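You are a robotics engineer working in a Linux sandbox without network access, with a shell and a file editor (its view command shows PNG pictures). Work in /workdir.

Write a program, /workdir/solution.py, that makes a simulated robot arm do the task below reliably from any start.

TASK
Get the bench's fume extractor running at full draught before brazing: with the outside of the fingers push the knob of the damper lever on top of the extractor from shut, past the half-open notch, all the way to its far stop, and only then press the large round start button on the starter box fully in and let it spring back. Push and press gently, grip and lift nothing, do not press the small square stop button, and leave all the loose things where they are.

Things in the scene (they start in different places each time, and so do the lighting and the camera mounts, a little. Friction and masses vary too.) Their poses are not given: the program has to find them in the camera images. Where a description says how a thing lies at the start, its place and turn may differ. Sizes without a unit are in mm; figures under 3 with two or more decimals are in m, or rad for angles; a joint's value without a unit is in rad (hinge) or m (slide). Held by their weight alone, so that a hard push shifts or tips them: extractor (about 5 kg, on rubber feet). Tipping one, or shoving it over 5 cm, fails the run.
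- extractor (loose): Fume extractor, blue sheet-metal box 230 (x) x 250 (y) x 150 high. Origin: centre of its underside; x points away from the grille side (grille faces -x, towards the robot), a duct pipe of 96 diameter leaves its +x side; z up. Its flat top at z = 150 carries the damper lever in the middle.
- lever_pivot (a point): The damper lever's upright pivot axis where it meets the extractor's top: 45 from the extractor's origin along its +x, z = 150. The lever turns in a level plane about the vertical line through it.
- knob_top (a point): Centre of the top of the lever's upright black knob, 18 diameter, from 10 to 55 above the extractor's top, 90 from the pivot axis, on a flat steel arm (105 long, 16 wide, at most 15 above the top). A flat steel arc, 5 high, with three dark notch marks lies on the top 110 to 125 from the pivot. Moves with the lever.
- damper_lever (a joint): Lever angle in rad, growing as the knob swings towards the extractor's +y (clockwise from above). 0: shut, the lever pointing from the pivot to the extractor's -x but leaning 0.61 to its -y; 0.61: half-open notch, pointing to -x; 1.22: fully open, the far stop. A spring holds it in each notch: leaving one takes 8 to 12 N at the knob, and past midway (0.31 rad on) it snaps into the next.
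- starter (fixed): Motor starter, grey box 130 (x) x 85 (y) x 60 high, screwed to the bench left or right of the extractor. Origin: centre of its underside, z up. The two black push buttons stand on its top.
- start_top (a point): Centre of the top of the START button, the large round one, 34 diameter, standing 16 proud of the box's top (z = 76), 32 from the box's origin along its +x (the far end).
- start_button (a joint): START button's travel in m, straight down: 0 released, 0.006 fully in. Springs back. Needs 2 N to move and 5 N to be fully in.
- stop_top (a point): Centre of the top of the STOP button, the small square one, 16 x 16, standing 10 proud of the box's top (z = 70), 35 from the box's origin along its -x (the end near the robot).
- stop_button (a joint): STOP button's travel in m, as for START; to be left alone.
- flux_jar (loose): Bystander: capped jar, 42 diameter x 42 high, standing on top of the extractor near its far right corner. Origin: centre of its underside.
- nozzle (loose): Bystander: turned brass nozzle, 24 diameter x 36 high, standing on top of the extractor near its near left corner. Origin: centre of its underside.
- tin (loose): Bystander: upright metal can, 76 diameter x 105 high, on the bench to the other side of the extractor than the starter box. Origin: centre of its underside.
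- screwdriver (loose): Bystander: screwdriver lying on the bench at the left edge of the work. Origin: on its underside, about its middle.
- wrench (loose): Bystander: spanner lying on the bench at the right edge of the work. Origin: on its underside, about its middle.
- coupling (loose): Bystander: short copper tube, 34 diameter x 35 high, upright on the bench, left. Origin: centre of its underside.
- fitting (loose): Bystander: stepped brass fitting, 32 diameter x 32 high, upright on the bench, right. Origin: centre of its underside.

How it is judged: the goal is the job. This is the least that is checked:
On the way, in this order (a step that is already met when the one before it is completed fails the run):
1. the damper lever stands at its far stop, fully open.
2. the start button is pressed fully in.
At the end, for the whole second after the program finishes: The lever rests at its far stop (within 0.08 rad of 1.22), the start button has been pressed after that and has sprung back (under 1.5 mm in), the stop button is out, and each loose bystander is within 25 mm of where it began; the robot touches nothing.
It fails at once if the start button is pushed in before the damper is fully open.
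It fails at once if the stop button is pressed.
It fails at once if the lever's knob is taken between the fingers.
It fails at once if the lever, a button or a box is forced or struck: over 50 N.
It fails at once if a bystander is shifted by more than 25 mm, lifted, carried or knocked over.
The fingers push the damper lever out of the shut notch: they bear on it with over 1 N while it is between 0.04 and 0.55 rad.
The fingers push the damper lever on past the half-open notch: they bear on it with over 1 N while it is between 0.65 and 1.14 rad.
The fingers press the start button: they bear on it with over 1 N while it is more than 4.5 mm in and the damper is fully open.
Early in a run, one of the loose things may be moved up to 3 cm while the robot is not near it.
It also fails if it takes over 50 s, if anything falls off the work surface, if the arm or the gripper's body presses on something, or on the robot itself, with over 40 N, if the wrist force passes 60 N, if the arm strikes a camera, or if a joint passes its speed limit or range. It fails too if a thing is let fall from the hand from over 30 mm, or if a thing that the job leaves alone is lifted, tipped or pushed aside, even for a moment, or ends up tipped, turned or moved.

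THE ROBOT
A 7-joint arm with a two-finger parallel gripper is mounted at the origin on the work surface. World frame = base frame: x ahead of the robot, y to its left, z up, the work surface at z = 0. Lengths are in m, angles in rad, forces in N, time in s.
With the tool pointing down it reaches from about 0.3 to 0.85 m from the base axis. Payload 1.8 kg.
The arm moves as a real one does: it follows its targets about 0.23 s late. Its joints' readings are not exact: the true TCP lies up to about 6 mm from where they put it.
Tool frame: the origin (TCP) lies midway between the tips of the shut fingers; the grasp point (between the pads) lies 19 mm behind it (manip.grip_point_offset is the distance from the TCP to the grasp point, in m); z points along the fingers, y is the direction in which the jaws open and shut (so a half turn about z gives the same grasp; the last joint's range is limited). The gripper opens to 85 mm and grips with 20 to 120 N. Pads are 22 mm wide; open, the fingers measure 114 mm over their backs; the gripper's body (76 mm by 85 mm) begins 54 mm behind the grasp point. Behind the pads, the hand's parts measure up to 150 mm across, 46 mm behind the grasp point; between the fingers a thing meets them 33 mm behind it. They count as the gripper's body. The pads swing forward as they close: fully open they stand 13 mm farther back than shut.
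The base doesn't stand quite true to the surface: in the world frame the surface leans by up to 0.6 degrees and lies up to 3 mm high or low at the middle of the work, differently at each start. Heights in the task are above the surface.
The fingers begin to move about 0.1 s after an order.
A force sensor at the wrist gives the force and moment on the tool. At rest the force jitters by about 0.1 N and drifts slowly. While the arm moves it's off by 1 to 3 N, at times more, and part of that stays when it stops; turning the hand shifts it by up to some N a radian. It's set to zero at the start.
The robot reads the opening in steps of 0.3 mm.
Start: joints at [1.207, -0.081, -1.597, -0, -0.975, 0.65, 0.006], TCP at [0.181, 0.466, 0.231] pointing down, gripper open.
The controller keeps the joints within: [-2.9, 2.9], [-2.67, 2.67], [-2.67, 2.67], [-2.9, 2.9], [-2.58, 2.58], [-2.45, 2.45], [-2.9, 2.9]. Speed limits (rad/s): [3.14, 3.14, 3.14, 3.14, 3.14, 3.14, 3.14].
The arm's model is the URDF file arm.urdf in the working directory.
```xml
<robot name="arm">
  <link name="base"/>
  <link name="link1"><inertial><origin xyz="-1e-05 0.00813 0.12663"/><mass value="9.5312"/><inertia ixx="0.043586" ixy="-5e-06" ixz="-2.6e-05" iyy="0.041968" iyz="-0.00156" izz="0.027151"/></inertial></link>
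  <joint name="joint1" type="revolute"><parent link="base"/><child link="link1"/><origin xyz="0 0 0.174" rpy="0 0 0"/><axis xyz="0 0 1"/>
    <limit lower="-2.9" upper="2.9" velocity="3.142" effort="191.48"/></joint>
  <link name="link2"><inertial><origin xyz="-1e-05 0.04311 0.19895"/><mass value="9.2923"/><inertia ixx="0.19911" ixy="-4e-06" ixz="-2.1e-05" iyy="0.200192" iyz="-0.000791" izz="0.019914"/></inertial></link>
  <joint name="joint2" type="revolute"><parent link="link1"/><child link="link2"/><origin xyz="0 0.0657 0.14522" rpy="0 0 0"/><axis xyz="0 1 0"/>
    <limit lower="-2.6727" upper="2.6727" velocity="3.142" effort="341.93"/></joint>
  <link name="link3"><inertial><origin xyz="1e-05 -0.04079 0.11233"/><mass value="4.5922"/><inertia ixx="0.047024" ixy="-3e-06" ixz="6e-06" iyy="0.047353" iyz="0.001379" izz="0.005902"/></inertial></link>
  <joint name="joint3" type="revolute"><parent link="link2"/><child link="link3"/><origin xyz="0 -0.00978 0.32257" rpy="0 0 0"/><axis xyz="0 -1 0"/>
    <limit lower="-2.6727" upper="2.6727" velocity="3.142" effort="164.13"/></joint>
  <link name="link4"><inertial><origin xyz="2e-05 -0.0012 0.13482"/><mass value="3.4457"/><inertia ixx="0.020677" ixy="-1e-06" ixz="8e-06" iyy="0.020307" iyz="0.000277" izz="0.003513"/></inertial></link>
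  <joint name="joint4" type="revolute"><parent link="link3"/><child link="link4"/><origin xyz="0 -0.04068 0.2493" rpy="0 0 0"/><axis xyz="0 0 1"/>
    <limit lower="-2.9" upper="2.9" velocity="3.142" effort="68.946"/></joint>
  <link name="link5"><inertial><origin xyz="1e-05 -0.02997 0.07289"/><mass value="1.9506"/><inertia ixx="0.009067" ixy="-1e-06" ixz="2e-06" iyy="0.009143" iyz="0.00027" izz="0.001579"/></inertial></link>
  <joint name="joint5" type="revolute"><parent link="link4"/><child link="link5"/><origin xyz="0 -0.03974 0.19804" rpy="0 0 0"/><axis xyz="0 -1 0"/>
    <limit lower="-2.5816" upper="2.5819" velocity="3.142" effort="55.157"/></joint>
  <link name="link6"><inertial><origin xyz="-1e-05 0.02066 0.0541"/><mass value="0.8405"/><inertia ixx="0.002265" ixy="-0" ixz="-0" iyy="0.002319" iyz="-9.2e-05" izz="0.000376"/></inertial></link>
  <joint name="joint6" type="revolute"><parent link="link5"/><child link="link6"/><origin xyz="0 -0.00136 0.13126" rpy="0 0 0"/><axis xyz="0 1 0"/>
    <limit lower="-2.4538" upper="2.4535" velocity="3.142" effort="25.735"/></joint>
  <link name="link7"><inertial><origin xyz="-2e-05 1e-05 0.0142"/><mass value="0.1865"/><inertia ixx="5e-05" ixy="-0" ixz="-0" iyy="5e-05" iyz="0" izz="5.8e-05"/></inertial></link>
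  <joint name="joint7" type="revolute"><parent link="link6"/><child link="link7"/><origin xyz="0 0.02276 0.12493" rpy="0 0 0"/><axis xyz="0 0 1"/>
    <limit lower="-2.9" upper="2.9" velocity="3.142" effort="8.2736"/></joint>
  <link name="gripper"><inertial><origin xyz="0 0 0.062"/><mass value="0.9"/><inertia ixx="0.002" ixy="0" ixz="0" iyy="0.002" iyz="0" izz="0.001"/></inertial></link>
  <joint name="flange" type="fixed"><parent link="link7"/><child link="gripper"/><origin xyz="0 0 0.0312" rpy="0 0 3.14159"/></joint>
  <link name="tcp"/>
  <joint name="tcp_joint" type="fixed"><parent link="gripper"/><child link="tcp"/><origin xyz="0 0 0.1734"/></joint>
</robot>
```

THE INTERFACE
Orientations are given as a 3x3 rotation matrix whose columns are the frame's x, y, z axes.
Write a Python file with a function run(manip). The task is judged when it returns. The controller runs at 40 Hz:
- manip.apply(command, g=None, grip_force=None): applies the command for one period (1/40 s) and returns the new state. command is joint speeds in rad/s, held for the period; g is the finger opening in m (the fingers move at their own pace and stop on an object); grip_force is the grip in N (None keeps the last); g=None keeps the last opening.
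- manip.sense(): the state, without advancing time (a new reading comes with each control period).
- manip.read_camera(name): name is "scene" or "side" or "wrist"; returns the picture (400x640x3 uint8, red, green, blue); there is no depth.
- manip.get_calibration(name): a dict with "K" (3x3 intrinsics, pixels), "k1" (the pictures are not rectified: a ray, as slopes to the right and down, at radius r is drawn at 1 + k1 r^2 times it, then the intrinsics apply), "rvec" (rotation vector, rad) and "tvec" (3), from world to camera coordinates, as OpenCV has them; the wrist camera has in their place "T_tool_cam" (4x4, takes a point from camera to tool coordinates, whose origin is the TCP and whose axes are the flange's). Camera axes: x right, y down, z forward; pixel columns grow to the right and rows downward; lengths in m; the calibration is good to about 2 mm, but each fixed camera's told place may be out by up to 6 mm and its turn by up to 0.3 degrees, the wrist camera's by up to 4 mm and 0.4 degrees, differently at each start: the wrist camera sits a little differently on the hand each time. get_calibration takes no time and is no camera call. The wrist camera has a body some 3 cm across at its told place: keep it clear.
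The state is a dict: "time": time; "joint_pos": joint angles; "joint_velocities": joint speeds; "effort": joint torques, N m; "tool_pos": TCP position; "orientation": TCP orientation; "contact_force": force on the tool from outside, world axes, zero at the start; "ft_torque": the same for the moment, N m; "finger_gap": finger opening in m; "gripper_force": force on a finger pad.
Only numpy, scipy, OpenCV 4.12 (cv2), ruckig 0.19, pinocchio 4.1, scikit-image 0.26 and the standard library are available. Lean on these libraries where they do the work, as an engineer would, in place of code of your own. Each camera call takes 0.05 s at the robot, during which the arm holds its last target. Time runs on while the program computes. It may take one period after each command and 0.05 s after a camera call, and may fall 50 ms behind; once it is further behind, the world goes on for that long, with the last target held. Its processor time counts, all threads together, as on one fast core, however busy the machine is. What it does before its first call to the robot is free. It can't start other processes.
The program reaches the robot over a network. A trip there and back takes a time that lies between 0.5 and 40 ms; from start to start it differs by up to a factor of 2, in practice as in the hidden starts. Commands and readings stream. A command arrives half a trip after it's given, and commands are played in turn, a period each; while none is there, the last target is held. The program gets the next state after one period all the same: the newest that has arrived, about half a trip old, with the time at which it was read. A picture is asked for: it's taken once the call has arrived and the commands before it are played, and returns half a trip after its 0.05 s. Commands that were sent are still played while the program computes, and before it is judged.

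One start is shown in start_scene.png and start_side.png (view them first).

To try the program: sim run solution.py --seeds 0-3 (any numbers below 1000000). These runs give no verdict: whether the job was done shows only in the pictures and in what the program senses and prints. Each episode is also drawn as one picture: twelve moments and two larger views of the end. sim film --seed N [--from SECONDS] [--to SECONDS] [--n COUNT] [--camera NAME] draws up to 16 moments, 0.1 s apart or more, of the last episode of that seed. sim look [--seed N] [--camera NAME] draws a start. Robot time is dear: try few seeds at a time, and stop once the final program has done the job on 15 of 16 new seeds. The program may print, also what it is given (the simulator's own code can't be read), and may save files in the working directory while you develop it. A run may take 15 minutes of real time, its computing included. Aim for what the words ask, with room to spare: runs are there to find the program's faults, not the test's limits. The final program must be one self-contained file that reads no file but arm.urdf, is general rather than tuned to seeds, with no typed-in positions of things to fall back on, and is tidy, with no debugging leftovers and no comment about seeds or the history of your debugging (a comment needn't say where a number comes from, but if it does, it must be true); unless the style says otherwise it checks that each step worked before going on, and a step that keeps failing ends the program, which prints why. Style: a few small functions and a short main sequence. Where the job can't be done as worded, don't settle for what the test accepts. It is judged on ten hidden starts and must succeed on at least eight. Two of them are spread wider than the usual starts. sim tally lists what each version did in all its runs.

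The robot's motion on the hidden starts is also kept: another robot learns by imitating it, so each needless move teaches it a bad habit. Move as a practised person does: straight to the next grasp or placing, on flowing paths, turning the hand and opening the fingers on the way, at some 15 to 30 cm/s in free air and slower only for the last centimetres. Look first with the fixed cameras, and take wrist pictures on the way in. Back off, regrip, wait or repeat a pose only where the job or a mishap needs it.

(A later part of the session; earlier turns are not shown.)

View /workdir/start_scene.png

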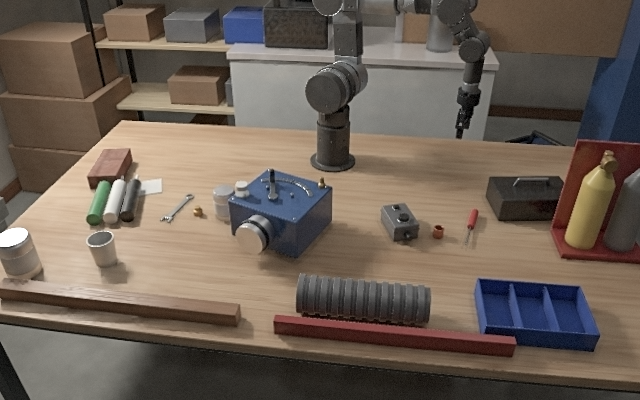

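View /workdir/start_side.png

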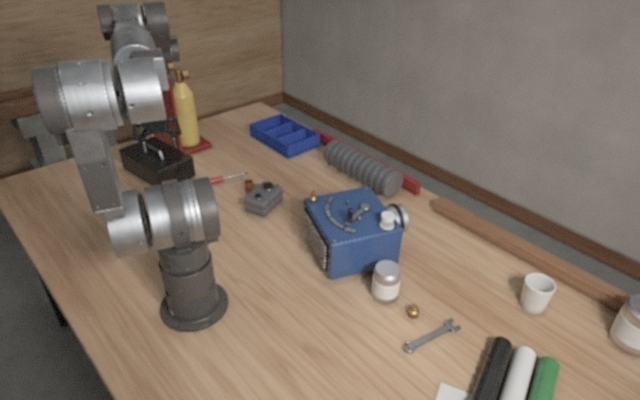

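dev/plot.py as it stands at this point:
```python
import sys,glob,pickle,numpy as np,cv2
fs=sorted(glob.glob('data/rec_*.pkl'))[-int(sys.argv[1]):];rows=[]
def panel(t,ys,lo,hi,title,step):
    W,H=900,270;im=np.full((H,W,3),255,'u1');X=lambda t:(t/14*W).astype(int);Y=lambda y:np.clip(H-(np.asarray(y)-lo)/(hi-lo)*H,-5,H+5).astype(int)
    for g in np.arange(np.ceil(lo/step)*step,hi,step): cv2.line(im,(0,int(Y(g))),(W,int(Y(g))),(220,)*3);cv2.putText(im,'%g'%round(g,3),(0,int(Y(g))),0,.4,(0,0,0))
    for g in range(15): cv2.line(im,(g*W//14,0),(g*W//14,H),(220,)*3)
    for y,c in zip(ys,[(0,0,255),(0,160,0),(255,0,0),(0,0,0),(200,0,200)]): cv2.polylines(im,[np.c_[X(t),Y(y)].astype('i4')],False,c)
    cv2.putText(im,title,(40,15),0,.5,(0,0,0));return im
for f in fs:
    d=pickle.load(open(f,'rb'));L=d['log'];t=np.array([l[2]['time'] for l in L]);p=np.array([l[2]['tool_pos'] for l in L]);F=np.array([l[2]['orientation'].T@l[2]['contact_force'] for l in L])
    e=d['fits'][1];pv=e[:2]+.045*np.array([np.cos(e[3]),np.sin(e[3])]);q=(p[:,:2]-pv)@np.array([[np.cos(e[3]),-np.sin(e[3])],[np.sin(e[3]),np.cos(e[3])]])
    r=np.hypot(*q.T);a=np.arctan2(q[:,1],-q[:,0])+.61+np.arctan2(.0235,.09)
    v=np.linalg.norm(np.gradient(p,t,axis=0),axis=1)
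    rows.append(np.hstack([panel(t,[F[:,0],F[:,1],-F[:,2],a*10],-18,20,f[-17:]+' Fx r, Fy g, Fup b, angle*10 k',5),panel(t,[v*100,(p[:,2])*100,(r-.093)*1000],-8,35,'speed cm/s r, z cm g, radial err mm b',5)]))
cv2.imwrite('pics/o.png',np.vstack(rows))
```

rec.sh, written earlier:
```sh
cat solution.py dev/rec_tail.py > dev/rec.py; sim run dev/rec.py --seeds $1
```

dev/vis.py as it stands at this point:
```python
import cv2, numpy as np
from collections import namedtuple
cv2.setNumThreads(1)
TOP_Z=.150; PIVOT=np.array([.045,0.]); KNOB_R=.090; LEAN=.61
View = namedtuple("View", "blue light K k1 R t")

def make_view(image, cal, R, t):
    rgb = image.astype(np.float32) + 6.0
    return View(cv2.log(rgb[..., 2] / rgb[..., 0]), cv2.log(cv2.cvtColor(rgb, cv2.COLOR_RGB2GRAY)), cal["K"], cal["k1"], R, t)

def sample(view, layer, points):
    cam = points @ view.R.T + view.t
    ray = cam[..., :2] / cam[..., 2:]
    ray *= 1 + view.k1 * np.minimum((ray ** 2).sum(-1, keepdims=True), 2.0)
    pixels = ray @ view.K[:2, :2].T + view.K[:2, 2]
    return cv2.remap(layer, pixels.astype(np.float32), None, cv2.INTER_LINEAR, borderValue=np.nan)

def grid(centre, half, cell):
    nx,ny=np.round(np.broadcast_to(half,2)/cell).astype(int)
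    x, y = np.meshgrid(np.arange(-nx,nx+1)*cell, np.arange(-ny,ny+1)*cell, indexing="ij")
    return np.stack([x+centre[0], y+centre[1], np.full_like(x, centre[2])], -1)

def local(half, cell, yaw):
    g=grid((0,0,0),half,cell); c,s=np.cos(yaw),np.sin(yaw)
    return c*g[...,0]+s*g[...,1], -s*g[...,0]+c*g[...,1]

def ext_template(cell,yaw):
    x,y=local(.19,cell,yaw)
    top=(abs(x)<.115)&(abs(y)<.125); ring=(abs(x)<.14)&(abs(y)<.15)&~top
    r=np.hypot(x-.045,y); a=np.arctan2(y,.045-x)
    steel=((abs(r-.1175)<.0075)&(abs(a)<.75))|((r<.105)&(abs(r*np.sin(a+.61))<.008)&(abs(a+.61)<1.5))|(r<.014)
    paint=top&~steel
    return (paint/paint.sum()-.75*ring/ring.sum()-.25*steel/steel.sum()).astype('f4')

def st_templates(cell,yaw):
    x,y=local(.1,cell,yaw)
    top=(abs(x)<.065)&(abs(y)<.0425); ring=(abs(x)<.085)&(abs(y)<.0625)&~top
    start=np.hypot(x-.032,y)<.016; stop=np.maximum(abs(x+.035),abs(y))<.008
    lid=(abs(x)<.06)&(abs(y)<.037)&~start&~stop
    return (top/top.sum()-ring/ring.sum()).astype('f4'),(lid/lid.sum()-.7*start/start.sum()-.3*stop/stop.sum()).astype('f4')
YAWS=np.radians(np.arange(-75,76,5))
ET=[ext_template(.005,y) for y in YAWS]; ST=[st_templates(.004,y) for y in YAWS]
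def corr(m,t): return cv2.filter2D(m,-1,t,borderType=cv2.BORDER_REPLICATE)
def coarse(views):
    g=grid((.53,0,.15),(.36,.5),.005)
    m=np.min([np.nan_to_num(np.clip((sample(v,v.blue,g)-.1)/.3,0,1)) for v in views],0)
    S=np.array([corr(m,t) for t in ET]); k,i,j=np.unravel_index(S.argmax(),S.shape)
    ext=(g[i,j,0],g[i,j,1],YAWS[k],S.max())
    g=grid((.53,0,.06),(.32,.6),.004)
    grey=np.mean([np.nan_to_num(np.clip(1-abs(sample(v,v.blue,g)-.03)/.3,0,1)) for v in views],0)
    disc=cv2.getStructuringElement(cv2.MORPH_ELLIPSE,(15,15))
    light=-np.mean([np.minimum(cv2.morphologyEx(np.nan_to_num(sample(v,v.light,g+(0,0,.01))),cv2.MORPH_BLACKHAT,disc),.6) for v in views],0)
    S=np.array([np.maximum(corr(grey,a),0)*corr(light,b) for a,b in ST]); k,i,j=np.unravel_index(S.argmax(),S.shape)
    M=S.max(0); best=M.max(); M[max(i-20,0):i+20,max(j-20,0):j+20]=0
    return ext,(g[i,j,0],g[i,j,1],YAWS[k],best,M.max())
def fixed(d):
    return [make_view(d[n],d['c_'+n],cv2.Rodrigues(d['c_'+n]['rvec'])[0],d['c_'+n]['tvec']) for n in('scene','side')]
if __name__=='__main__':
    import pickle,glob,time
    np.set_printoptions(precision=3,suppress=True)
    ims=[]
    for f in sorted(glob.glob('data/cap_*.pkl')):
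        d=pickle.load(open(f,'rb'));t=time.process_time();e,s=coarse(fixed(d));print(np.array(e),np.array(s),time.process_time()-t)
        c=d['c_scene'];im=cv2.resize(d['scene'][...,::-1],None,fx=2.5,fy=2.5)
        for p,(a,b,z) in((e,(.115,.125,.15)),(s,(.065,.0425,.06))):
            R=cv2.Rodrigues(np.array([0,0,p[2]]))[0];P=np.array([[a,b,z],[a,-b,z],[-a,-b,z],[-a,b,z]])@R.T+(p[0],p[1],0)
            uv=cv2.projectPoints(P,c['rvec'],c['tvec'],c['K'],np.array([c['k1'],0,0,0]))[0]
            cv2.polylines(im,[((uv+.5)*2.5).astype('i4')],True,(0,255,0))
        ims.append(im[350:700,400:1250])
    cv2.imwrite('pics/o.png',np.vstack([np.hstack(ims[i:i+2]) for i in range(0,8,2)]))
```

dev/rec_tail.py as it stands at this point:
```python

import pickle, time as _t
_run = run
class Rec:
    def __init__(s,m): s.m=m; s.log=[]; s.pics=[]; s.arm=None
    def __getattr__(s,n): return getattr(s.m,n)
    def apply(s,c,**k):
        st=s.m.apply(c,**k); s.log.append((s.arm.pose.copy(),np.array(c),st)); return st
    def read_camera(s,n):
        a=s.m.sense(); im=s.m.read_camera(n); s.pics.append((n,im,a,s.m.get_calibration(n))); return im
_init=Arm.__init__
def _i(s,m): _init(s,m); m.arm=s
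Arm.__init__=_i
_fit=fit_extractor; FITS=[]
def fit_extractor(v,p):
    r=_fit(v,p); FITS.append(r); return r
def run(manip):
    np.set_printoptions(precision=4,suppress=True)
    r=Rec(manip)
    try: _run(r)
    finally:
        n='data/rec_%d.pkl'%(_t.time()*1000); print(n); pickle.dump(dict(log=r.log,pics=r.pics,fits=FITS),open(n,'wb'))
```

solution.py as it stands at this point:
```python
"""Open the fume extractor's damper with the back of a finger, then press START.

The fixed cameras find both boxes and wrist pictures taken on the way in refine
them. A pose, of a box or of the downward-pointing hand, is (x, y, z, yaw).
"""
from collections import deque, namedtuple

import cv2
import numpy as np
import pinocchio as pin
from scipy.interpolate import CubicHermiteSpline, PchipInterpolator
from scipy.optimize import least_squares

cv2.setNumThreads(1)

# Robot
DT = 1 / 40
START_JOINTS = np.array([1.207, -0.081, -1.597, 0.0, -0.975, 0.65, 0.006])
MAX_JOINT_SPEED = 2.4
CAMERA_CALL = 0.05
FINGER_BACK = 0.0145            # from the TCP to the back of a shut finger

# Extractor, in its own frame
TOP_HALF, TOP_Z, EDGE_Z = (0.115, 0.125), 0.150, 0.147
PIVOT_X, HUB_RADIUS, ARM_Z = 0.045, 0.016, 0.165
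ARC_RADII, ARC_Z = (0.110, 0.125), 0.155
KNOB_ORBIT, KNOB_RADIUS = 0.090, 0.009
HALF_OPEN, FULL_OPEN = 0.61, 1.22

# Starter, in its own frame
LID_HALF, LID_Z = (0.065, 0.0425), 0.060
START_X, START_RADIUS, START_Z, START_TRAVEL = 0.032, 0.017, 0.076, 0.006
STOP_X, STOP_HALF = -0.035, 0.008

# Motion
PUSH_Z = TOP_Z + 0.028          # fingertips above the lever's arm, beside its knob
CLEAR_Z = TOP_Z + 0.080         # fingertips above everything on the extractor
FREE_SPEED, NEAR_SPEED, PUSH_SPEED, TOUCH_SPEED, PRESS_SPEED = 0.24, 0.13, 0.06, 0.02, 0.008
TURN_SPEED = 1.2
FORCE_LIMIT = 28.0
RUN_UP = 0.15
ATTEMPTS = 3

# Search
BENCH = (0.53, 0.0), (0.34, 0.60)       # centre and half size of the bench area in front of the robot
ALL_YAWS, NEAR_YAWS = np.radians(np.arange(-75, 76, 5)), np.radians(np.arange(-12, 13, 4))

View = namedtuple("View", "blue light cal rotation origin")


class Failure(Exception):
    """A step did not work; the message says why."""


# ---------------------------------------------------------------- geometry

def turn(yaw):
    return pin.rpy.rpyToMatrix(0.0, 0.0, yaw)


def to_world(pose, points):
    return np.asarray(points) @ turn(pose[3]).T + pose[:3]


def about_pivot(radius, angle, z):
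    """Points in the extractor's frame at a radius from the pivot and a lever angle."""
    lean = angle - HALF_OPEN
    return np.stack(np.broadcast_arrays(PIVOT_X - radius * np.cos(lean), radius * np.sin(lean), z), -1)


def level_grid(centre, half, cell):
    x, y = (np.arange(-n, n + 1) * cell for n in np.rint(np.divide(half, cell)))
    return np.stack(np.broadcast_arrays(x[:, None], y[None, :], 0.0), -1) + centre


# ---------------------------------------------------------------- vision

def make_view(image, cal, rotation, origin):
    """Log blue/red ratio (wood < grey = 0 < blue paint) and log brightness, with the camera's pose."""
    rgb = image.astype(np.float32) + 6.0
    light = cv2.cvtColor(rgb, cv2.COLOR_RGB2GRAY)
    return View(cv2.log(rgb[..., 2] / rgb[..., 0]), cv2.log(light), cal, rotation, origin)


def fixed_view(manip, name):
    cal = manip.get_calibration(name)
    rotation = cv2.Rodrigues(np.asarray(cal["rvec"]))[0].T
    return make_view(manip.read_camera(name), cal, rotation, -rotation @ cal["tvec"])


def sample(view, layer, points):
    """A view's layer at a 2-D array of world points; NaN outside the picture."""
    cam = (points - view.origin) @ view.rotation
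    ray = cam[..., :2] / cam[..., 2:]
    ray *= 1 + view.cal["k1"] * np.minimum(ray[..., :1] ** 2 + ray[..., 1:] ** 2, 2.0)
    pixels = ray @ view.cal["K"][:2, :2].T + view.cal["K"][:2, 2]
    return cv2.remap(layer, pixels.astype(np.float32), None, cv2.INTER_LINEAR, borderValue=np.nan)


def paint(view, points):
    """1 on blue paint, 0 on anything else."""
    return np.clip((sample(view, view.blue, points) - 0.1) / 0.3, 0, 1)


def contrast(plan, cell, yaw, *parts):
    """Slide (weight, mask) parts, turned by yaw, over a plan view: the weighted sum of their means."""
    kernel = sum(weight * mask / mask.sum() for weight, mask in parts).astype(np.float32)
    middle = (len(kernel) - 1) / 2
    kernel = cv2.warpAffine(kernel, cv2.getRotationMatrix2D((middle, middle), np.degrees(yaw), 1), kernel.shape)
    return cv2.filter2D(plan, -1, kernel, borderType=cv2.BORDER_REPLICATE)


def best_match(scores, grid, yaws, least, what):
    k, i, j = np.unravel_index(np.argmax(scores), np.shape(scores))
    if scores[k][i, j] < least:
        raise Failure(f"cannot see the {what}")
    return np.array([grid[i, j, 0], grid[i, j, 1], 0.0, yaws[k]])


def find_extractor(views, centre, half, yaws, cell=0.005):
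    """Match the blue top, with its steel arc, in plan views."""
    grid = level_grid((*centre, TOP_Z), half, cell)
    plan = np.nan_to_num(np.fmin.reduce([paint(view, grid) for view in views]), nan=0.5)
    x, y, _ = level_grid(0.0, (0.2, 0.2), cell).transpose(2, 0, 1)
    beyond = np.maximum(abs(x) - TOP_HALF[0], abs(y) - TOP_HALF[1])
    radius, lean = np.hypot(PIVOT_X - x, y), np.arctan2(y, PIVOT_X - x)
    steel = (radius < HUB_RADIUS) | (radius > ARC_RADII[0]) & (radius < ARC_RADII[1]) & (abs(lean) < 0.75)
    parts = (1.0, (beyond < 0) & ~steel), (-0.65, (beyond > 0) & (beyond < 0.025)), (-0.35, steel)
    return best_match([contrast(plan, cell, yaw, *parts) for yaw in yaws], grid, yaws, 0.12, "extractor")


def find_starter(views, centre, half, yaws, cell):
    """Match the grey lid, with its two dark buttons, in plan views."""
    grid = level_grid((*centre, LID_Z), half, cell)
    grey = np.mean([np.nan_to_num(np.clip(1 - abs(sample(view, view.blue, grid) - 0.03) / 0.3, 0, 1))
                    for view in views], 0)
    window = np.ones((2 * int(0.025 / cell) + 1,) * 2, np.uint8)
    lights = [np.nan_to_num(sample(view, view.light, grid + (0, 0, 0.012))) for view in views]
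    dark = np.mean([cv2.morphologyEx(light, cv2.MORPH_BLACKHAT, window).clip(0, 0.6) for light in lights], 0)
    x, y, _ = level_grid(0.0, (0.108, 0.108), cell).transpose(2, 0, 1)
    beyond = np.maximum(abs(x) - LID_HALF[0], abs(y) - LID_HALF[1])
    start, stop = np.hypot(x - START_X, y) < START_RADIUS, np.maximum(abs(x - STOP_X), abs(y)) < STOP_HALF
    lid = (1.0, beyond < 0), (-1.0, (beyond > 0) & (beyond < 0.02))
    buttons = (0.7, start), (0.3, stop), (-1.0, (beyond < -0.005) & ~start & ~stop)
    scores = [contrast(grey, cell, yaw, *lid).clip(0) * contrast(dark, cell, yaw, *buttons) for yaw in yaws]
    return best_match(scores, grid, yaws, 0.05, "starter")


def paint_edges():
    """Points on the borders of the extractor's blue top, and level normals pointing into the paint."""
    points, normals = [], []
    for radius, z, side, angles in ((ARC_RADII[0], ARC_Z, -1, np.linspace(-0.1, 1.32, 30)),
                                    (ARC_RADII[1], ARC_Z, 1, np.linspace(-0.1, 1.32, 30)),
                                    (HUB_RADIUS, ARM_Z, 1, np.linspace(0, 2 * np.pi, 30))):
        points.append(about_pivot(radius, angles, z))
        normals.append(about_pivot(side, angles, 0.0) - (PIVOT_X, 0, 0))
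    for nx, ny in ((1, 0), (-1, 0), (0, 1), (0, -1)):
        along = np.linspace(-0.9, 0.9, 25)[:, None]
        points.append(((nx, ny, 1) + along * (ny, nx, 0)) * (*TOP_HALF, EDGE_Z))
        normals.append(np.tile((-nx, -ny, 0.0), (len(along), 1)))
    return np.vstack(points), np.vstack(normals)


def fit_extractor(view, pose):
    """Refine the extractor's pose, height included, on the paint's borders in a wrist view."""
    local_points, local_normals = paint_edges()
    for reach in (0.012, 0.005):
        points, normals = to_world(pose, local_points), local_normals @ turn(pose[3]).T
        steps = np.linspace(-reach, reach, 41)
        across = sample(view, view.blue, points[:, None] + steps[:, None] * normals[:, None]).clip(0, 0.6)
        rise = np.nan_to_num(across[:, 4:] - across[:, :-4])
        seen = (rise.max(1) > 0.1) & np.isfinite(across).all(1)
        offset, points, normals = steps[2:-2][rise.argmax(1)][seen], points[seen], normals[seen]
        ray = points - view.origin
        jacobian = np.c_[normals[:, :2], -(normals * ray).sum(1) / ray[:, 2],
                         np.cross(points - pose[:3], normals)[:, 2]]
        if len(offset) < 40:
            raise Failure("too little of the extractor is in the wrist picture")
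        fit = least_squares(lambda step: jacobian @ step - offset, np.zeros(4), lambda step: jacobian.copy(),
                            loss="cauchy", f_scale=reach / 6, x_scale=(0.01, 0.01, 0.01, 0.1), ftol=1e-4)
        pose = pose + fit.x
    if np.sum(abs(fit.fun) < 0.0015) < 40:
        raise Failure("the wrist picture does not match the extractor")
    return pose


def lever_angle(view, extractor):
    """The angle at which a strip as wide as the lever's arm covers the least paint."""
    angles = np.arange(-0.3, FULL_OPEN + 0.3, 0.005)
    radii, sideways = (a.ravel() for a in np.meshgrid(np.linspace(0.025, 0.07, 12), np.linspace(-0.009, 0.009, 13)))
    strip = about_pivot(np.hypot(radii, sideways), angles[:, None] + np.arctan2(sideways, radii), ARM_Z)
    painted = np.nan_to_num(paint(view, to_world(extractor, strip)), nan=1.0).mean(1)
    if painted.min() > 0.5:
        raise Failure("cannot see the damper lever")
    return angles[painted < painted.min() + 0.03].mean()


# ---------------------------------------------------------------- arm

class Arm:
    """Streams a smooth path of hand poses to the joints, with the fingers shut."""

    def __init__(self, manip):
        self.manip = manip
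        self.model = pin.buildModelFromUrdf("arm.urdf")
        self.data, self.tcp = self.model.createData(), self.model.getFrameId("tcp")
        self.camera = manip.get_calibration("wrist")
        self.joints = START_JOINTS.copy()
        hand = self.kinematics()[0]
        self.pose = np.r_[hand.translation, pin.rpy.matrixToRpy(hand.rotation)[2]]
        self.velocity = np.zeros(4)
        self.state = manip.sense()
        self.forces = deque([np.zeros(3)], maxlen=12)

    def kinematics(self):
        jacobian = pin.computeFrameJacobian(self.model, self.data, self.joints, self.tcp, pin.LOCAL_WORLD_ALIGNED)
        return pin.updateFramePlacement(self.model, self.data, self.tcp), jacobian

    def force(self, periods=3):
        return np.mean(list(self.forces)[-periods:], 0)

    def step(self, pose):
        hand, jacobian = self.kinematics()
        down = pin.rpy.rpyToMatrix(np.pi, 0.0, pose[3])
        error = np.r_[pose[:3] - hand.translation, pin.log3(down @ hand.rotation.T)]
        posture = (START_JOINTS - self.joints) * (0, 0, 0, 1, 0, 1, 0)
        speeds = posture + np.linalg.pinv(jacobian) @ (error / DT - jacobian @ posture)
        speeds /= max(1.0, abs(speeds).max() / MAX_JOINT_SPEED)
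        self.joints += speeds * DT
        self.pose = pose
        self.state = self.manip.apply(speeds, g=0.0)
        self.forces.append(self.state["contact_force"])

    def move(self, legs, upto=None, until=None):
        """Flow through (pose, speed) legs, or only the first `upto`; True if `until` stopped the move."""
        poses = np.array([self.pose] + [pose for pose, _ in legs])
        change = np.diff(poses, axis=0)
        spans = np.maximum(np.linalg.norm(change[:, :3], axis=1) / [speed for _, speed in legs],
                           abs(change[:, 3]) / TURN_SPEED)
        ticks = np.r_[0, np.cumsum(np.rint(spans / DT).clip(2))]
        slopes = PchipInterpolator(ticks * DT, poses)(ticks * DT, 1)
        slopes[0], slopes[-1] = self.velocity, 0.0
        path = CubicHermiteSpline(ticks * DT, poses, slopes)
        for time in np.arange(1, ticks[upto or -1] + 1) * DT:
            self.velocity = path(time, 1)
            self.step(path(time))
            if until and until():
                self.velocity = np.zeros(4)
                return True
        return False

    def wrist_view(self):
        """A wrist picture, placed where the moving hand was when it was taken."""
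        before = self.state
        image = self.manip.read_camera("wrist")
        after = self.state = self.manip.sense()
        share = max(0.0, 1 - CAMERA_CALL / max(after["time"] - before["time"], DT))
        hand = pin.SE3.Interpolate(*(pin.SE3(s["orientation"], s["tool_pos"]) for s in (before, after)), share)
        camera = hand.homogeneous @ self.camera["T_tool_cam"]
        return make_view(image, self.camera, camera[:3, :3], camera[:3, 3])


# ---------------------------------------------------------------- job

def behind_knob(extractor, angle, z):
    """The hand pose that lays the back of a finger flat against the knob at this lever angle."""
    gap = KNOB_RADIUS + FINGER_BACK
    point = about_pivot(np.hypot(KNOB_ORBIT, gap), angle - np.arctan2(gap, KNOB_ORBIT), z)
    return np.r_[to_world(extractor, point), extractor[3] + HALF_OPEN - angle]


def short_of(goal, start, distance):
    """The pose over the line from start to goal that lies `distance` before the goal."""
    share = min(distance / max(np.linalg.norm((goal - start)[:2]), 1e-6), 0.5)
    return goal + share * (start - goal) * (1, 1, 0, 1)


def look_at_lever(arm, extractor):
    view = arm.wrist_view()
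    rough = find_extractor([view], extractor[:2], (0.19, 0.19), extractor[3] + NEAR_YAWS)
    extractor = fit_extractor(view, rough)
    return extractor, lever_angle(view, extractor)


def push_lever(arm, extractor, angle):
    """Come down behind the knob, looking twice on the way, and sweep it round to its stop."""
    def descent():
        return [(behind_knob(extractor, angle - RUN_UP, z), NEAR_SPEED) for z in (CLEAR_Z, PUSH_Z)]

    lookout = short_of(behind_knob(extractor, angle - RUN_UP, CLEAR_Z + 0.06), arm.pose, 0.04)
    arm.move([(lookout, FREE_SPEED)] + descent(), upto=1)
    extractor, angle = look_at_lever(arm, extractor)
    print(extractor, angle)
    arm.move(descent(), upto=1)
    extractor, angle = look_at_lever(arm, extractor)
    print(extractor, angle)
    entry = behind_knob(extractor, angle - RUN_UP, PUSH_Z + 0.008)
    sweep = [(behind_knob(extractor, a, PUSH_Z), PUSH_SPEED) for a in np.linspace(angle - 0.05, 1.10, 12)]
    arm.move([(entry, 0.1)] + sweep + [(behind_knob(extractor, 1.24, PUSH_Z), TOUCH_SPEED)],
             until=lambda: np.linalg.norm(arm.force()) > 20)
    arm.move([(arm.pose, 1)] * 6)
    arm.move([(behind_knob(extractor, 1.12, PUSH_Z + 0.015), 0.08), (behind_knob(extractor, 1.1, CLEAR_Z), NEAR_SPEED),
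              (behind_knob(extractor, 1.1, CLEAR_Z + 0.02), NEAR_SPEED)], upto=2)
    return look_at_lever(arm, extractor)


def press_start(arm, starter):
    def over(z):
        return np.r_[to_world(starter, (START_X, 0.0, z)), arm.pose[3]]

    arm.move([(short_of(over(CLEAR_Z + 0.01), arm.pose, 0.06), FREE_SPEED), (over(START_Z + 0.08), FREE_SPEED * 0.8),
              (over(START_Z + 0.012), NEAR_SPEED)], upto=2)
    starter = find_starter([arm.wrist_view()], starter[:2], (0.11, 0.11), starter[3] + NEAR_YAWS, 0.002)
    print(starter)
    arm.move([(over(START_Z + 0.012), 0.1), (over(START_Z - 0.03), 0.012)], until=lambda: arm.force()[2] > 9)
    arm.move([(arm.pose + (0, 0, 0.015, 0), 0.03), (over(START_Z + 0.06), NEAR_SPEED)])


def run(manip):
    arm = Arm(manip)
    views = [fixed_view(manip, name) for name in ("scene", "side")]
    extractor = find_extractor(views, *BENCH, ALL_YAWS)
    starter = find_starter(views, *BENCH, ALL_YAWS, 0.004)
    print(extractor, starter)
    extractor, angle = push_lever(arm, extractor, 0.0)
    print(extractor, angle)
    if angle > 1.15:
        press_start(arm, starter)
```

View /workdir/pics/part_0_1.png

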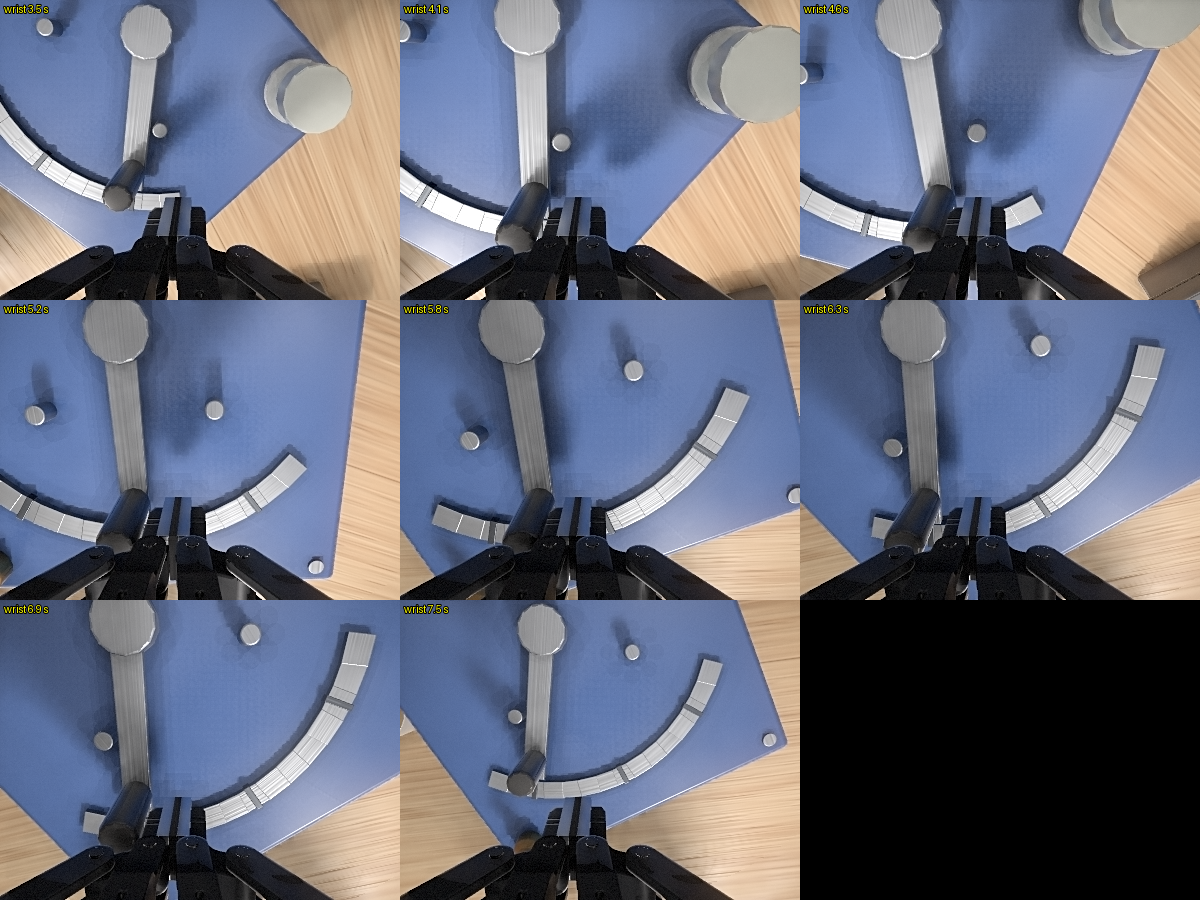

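```bash
cd /workdir; python3 - <<'E'
s=open('solution.py').read()
s=s.replace("from collections import deque, namedtuple","from collections import namedtuple")
a=s.index("# Motion\n");b=s.index("# Search")
s=s[:a]+'''# Motion
PUSH_Z = TOP_Z + 0.034          # fingertips above the lever's arm, beside its knob
CLEAR_Z = TOP_Z + 0.080         # fingertips above everything on the extractor
HAND_ROOM = 0.10                # level room that the hand and its camera need at any yaw
RUN_UP = 0.15                   # lever angle left free behind the knob when coming down
FREE_SPEED, NEAR_SPEED, PUSH_SPEED, TOUCH_SPEED, PRESS_SPEED = 0.22, 0.13, 0.06, 0.02, 0.007
TURN_SPEED = 1.2
TOUCH_FORCE, PRESS_FORCE, FORCE_LIMIT = 1.5, 7.5, 25.0
OPEN_TOLERANCE = 0.06
ATTEMPTS = 3

'''+s[b:]
s=s.replace("np.arange(-12, 13, 4)","np.arange(-15, 16, 5)")
s=s.replace("START_X, START_RADIUS, START_Z, START_TRAVEL = 0.032, 0.017, 0.076, 0.006","START_X, START_RADIUS, START_Z = 0.032, 0.017, 0.076")
a=s.index("def lever_angle");b=s.index("# ---------------------------------------------------------------- arm")
s=s[:a]+'''def lever_angle(view, extractor):
    """The angle at which the lever's steel arm stands out most from the paint on both sides of it."""
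    angles = np.arange(-0.3, FULL_OPEN + 0.3, 0.005)

    def blueness(sideways):
        along, aside = (a.ravel() for a in np.meshgrid(np.linspace(0.025, 0.07, 12), sideways))
        strip = about_pivot(np.hypot(along, aside), angles[:, None] + np.arctan2(aside, along), ARM_Z)
        return np.nan_to_num(sample(view, view.blue, to_world(extractor, strip)).clip(0, 0.6)).mean(1)

    flank = np.linspace(0.009, 0.014, 4)
    score = np.minimum(blueness(flank), blueness(-flank)) - blueness(np.linspace(-0.007, 0.007, 9))
    if score.max() < 0.08:
        raise Failure("cannot see the damper lever")
    return angles[score.argmax()]


'''+s[b:]
s=s.replace("        self.forces = deque([np.zeros(3)], maxlen=12)\n","        self.history = [self.state]\n")
s=s.replace("return np.mean(list(self.forces)[-periods:], 0)",'return np.mean([state["contact_force"] for state in self.history[-periods:]], 0)')
s=s.replace('self.forces.append(self.state["contact_force"])','self.history.append(self.state)')
a=s.index("    def move(");b=s.index("    def wrist_view")
s=s[:a]+'''    def flow(self, legs, upto=None):
        """Yield the poses of a spline through (pose, speed) legs, or through only the first `upto`."""
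        poses = np.array([self.pose] + [pose for pose, _ in legs])
        change = np.diff(poses, axis=0)
        spans = np.maximum(np.linalg.norm(change[:, :3], axis=1) / [speed for _, speed in legs],
                           abs(change[:, 3]) / TURN_SPEED)
        ticks = np.r_[0, np.cumsum(np.rint(spans / DT).clip(2))]
        slopes = PchipInterpolator(ticks * DT, poses)(ticks * DT, 1)
        slopes[0], slopes[-1] = self.velocity, 0.0
        path = CubicHermiteSpline(ticks * DT, poses, slopes)
        for time in np.arange(1, ticks[upto or -1] + 1) * DT:
            self.velocity = path(time, 1)
            yield path(time)

    def move(self, legs, upto=None):
        """Follow the legs; if something blocks the hand, give way, rise clear and fail."""
        for pose in self.flow(legs, upto):
            self.step(pose)
            force = self.force()
            if np.linalg.norm(force) > FORCE_LIMIT:
                self.velocity = np.zeros(4)
                eased = np.r_[self.state["tool_pos"] + 0.008 * force / np.linalg.norm(force), pose[3]]
                clear = np.r_[eased[:2], max(eased[2], CLEAR_Z), eased[3]]
                for escape in self.flow([(eased, FREE_SPEED), (clear, NEAR_SPEED)]):
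                    self.step(escape)
                raise Failure("the hand met an obstacle")

    def lower(self, speed, floor, force):
        """Sink until the upward force passes `force`; False if the height `floor` comes first."""
        self.velocity = np.zeros(4)
        while self.force(2)[2] < force:
            if self.pose[2] < floor:
                return False
            self.step(self.pose - (0, 0, speed * DT, 0))
        return True

'''+s[b:]
a=s.index("def look_at_lever")
s=s[:a]+'''def survey(manip):
    views = [fixed_view(manip, name) for name in ("scene", "side")]
    return find_extractor(views, *BENCH, ALL_YAWS), find_starter(views, *BENCH, ALL_YAWS, 0.004)


def look_at_lever(arm, extractor):
    view = arm.wrist_view()
    rough = find_extractor([view], extractor[:2], (0.19, 0.19), extractor[3] + NEAR_YAWS)
    extractor = fit_extractor(view, rough)
    return extractor, lever_angle(view, extractor)


def open_damper(arm, extractor):
    """Come down behind the knob, sweep it round to its far stop, and see it there while rising."""
    def leg(angle, z, speed):
        return behind_knob(extractor, angle, z), speed

    def descent(angle):
        return [leg(angle - RUN_UP, z, NEAR_SPEED) for z in (CLEAR_Z, PUSH_Z + 0.006)]

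    lookout = short_of(behind_knob(extractor, -RUN_UP, CLEAR_Z + 0.06), arm.pose, 0.04)
    arm.move([(lookout, FREE_SPEED)] + descent(0.0), upto=1)
    extractor, angle = look_at_lever(arm, extractor)
    if angle < FULL_OPEN - OPEN_TOLERANCE:
        arm.move(descent(angle), upto=1)
        extractor, angle = look_at_lever(arm, extractor)
        sweep = [leg(a, PUSH_Z, PUSH_SPEED) for a in np.arange(angle - 0.06, FULL_OPEN - 0.06, 0.1)]
        arm.move(descent(angle)[1:] + sweep + [leg(FULL_OPEN, PUSH_Z, PUSH_SPEED / 2)])
        arm.move([leg(FULL_OPEN - 0.08, z, NEAR_SPEED) for z in (CLEAR_Z, CLEAR_Z + 0.01)], upto=1)
        extractor, angle = look_at_lever(arm, extractor)
    if abs(angle - FULL_OPEN) > OPEN_TOLERANCE:
        raise Failure(f"the lever stands at {angle:.2f} rad, not at its far stop")
    return extractor


def pressing_yaw(arm, extractor, button):
    """The hand's present yaw, or, close to the extractor, the one that turns its narrow back to it."""
    beside = (button - extractor[:3]) @ turn(extractor[3])
    room = np.linalg.norm((abs(beside[:2]) - TOP_HALF).clip(0))
    return arm.pose[3] if room > HAND_ROOM else extractor[3] + np.copysign(np.pi / 2, beside[1])


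def check_stroke(states, rest_force):
    """The button's spring must have been felt just above the hard stop, going in and coming out."""
    heights = np.array([state["tool_pos"][2] for state in states])
    forces = np.array([state["contact_force"][2] for state in states]) - rest_force
    mid_stroke = abs(heights - heights.min() - 0.0025) < 0.0015
    going_in = np.arange(len(states)) < heights.argmin()
    for phase, fault in ((going_in, "go in"), (~going_in, "spring back")):
        felt = forces[mid_stroke & phase]
        if len(felt) == 0 or felt.mean() < 1.0:
            raise Failure(f"the start button did not {fault}")


def press_start(arm, extractor, starter):
    """Come down on the start button, press until it bottoms out, and let it go."""
    yaw = pressing_yaw(arm, extractor, to_world(starter, (START_X, 0.0, START_Z)))

    def over(height):
        return np.r_[to_world(starter, (START_X, 0.0, START_Z + height)), yaw]

    crest = short_of(over(CLEAR_Z - START_Z), arm.pose, 0.06)
    arm.move([(crest, FREE_SPEED), (over(0.09), 0.18), (over(0.02), NEAR_SPEED)], upto=2)
    expected = starter[:2]
    starter = find_starter([arm.wrist_view()], expected, (0.11, 0.11), starter[3] + NEAR_YAWS, 0.002)
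    if np.linalg.norm(starter[:2] - expected) > 0.035:
        raise Failure("the cameras disagree about the starter")
    arm.move([(over(0.02), NEAR_SPEED), (over(0.008), 2 * TOUCH_SPEED), (over(0.0), TOUCH_SPEED)], upto=2)
    rest_force, first, floor = arm.force(16)[2], len(arm.history), START_Z - 0.025
    bottomed = (arm.lower(TOUCH_SPEED, floor, rest_force + TOUCH_FORCE)
                and arm.lower(PRESS_SPEED, floor, rest_force + PRESS_FORCE))
    bottom = arm.state["tool_pos"][2] - START_Z
    arm.move([(over(bottom), 0.05), (over(bottom + 0.012), 0.04), (over(0.05), 0.1)])
    if not bottomed:
        raise Failure("the fingers found nothing to press")
    check_stroke(arm.history[first:], rest_force)


def attempt(step, *args):
    for _ in range(ATTEMPTS):
        try:
            return step(*args)
        except Failure as reason:
            print(f"{step.__name__}: {reason}")
    raise Failure(f"{step.__name__} failed {ATTEMPTS} times")


def run(manip):
    arm = Arm(manip)
    try:
        extractor, starter = attempt(survey, manip)
        extractor = attempt(open_damper, arm, extractor)
        attempt(press_start, arm, extractor, starter)
        print("Done: the damper is fully open and the start button has been pressed and released.")
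    except Failure as reason:
        print(f"Stopped: {reason}")
'''
open('solution.py','w').write(s)
E
cat > dev/rec_tail.py <<'E'

import pickle, time as _t
_run = run
class Rec:
    def __init__(s,m): s.m=m; s.log=[]; s.pics=[]; s.arm=None
    def __getattr__(s,n): return getattr(s.m,n)
    def apply(s,c,**k):
        st=s.m.apply(c,**k); s.log.append((s.arm.pose.copy(),np.array(c),st)); return st
    def read_camera(s,n):
        a=s.m.sense(); im=s.m.read_camera(n); s.pics.append((n,im,a,s.m.get_calibration(n))); return im
_init=Arm.__init__
def _i(s,m): _init(s,m); m.arm=s
Arm.__init__=_i
_fit=fit_extractor; FITS=[]; NOTES=[]
def fit_extractor(v,p):
    r=_fit(v,p); FITS.append(r); return r
_la=lever_angle
def lever_angle(v,p):
    r=_la(v,p); NOTES.append(f"fit{p} a={r:.3f}"); return r
_bm=best_match
def best_match(sc,*a):
    r=_bm(sc,*a); NOTES.append(f"{a[-1][:3]}{r[[0,1,3]]} s={np.max(sc):.2f}"); return r
_cs=check_stroke
def check_stroke(st,rf):
    h=np.array([s["tool_pos"][2] for s in st]);f=np.array([s["contact_force"][2] for s in st])-rf
    m=abs(h-h.min()-.0025)<.0015;g=np.arange(len(h))<h.argmin()
    NOTES.append(f"bottom {h.min():.4f} rest {rf:.1f} peak {f.max():.1f} in {f[m&g].mean():.1f} out {f[m&~g].mean():.1f} n={(m&~g).sum()}"); _cs(st,rf)
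def run(manip):
    np.set_printoptions(precision=3,suppress=True)
    r=Rec(manip)
    try: _run(r)
    finally:
        print(' | '.join(NOTES)); n='data/rec_%d.pkl'%(_t.time()*1000); print(n); pickle.dump(dict(log=r.log,pics=r.pics,fits=FITS),open(n,'wb'))
E
sh dev/rec.sh 2-5; python3 dev/plot.py 4
```

View /workdir/pics/o.png

```text
seed 2: ran (13.37 s, 0.26 s of it while the program computed)
  peaks (forces smoothed over 0.04 s; joint_speed as a share of its limit): {'wrist_N': 10.88, 'joint_speed': 0.25}
  printed:
    Done: the damper is fully open and the start button has been pressed and released.
    ext[ 0.59  -0.045 -0.349] s=0.62 | sta[ 0.414 -0.384 -0.785] s=0.19 | ext[ 0.575 -0.07  -0.349] s=0.54 | fit[ 0.576 -0.069 -0.004 -0.338] a=0.005 | ext[ 0.576 -0.064 -0.338] s=0.52 | fit[ 0.575 -0.067 -0.006 -0.332] a=-0.015 | ext[ 0.575 -0.062 -0.332] s=0.41 | fit[ 0.575 -0.063 -0.002 -0.333] a=1.210 | sta[ 0.406 -0.396 -0.873] s=0.25 | bottom 0.0677 rest -0.4 peak 12.3 in 4.3 out 3.7 n=3
    data/rec_1799213993577.pkl
seed 3: ran (12.87 s, 0.28 s of it while the program computed)
  peaks (forces smoothed over 0.04 s; joint_speed as a share of its limit): {'wrist_N': 12.08, 'joint_speed': 0.26}
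  printed:
    Done: the damper is fully open and the start button has been pressed and released.
    ext[ 0.56  -0.075  0.   ] s=0.53 | sta[ 0.51  -0.324 -0.524] s=0.12 | ext[ 0.555 -0.08   0.   ] s=0.61 | fit[ 0.558 -0.083 -0.004  0.059] a=0.015 | ext[ 0.558 -0.083  0.059] s=0.50 | fit[ 0.557 -0.082 -0.004  0.063] a=-0.005 | ext[ 0.557 -0.082  0.063] s=0.38 | fit[ 0.558 -0.082 -0.002  0.066] a=1.210 | sta[ 0.512 -0.326 -0.524] s=0.31 | bottom 0.0684 rest -0.1 peak 11.4 in 3.4 out 3.0 n=4
    data/rec_1799213991785.pkl
seed 4: ran (12.52 s, 0.29 s of it while the program computed)
  peaks (forces smoothed over 0.04 s; joint_speed as a share of its limit): {'wrist_N': 12.03, 'joint_speed': 0.25}
  printed:
    Done: the damper is fully open and the start button has been pressed and released.
    ext[ 0.565 -0.075 -0.349] s=0.52 | sta[ 0.51  -0.34   0.087] s=0.19 | ext[ 0.575 -0.08  -0.349] s=0.52 | fit[ 0.574 -0.083 -0.003 -0.336] a=0.010 | ext[ 0.574 -0.078 -0.336] s=0.50 | fit[ 0.574 -0.083 -0.003 -0.34 ] a=-0.005 | ext[ 0.574 -0.083 -0.34 ] s=0.40 | fit[ 0.574 -0.083 -0.002 -0.338] a=1.215 | sta[ 0.524 -0.34   0.087] s=0.22 | bottom 0.0743 rest 0.2 peak 12.2 in 3.8 out 3.1 n=3
    data/rec_1799213991505.pkl
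seed 5: ran (12.95 s, 0.29 s of it while the program computed)
  peaks (forces smoothed over 0.04 s; joint_speed as a share of its limit): {'wrist_N': 11.66, 'joint_speed': 0.25}
  printed:
    Done: the damper is fully open and the start button has been pressed and released.
    ext[ 0.585 -0.035 -0.262] s=0.56 | sta[ 0.398  0.364 -0.175] s=0.20 | ext[ 0.595 -0.04  -0.175] s=0.49 | fit[ 0.597 -0.04  -0.007 -0.183] a=0.005 | ext[ 0.597 -0.035 -0.183] s=0.48 | fit[ 0.595 -0.038 -0.006 -0.178] a=-0.010 | ext[ 0.59  -0.043 -0.004] s=0.37 | fit[ 0.594 -0.041 -0.004 -0.177] a=1.205 | sta[ 0.412  0.362 -0.175] s=0.15 | bottom 0.0735 rest 0.1 peak 12.7 in 3.5 out 2.9 n=4
    data/rec_1799213991680.pkl
seed 2 drawn, picture: /workdir/pics/film_17_2.png
seed 3 drawn, picture: /workdir/pics/film_17_3.png
seed 4 drawn, picture: /workdir/pics/film_17_4.png
seed 5 drawn, picture: /workdir/pics/film_17_5.png
4 run
```

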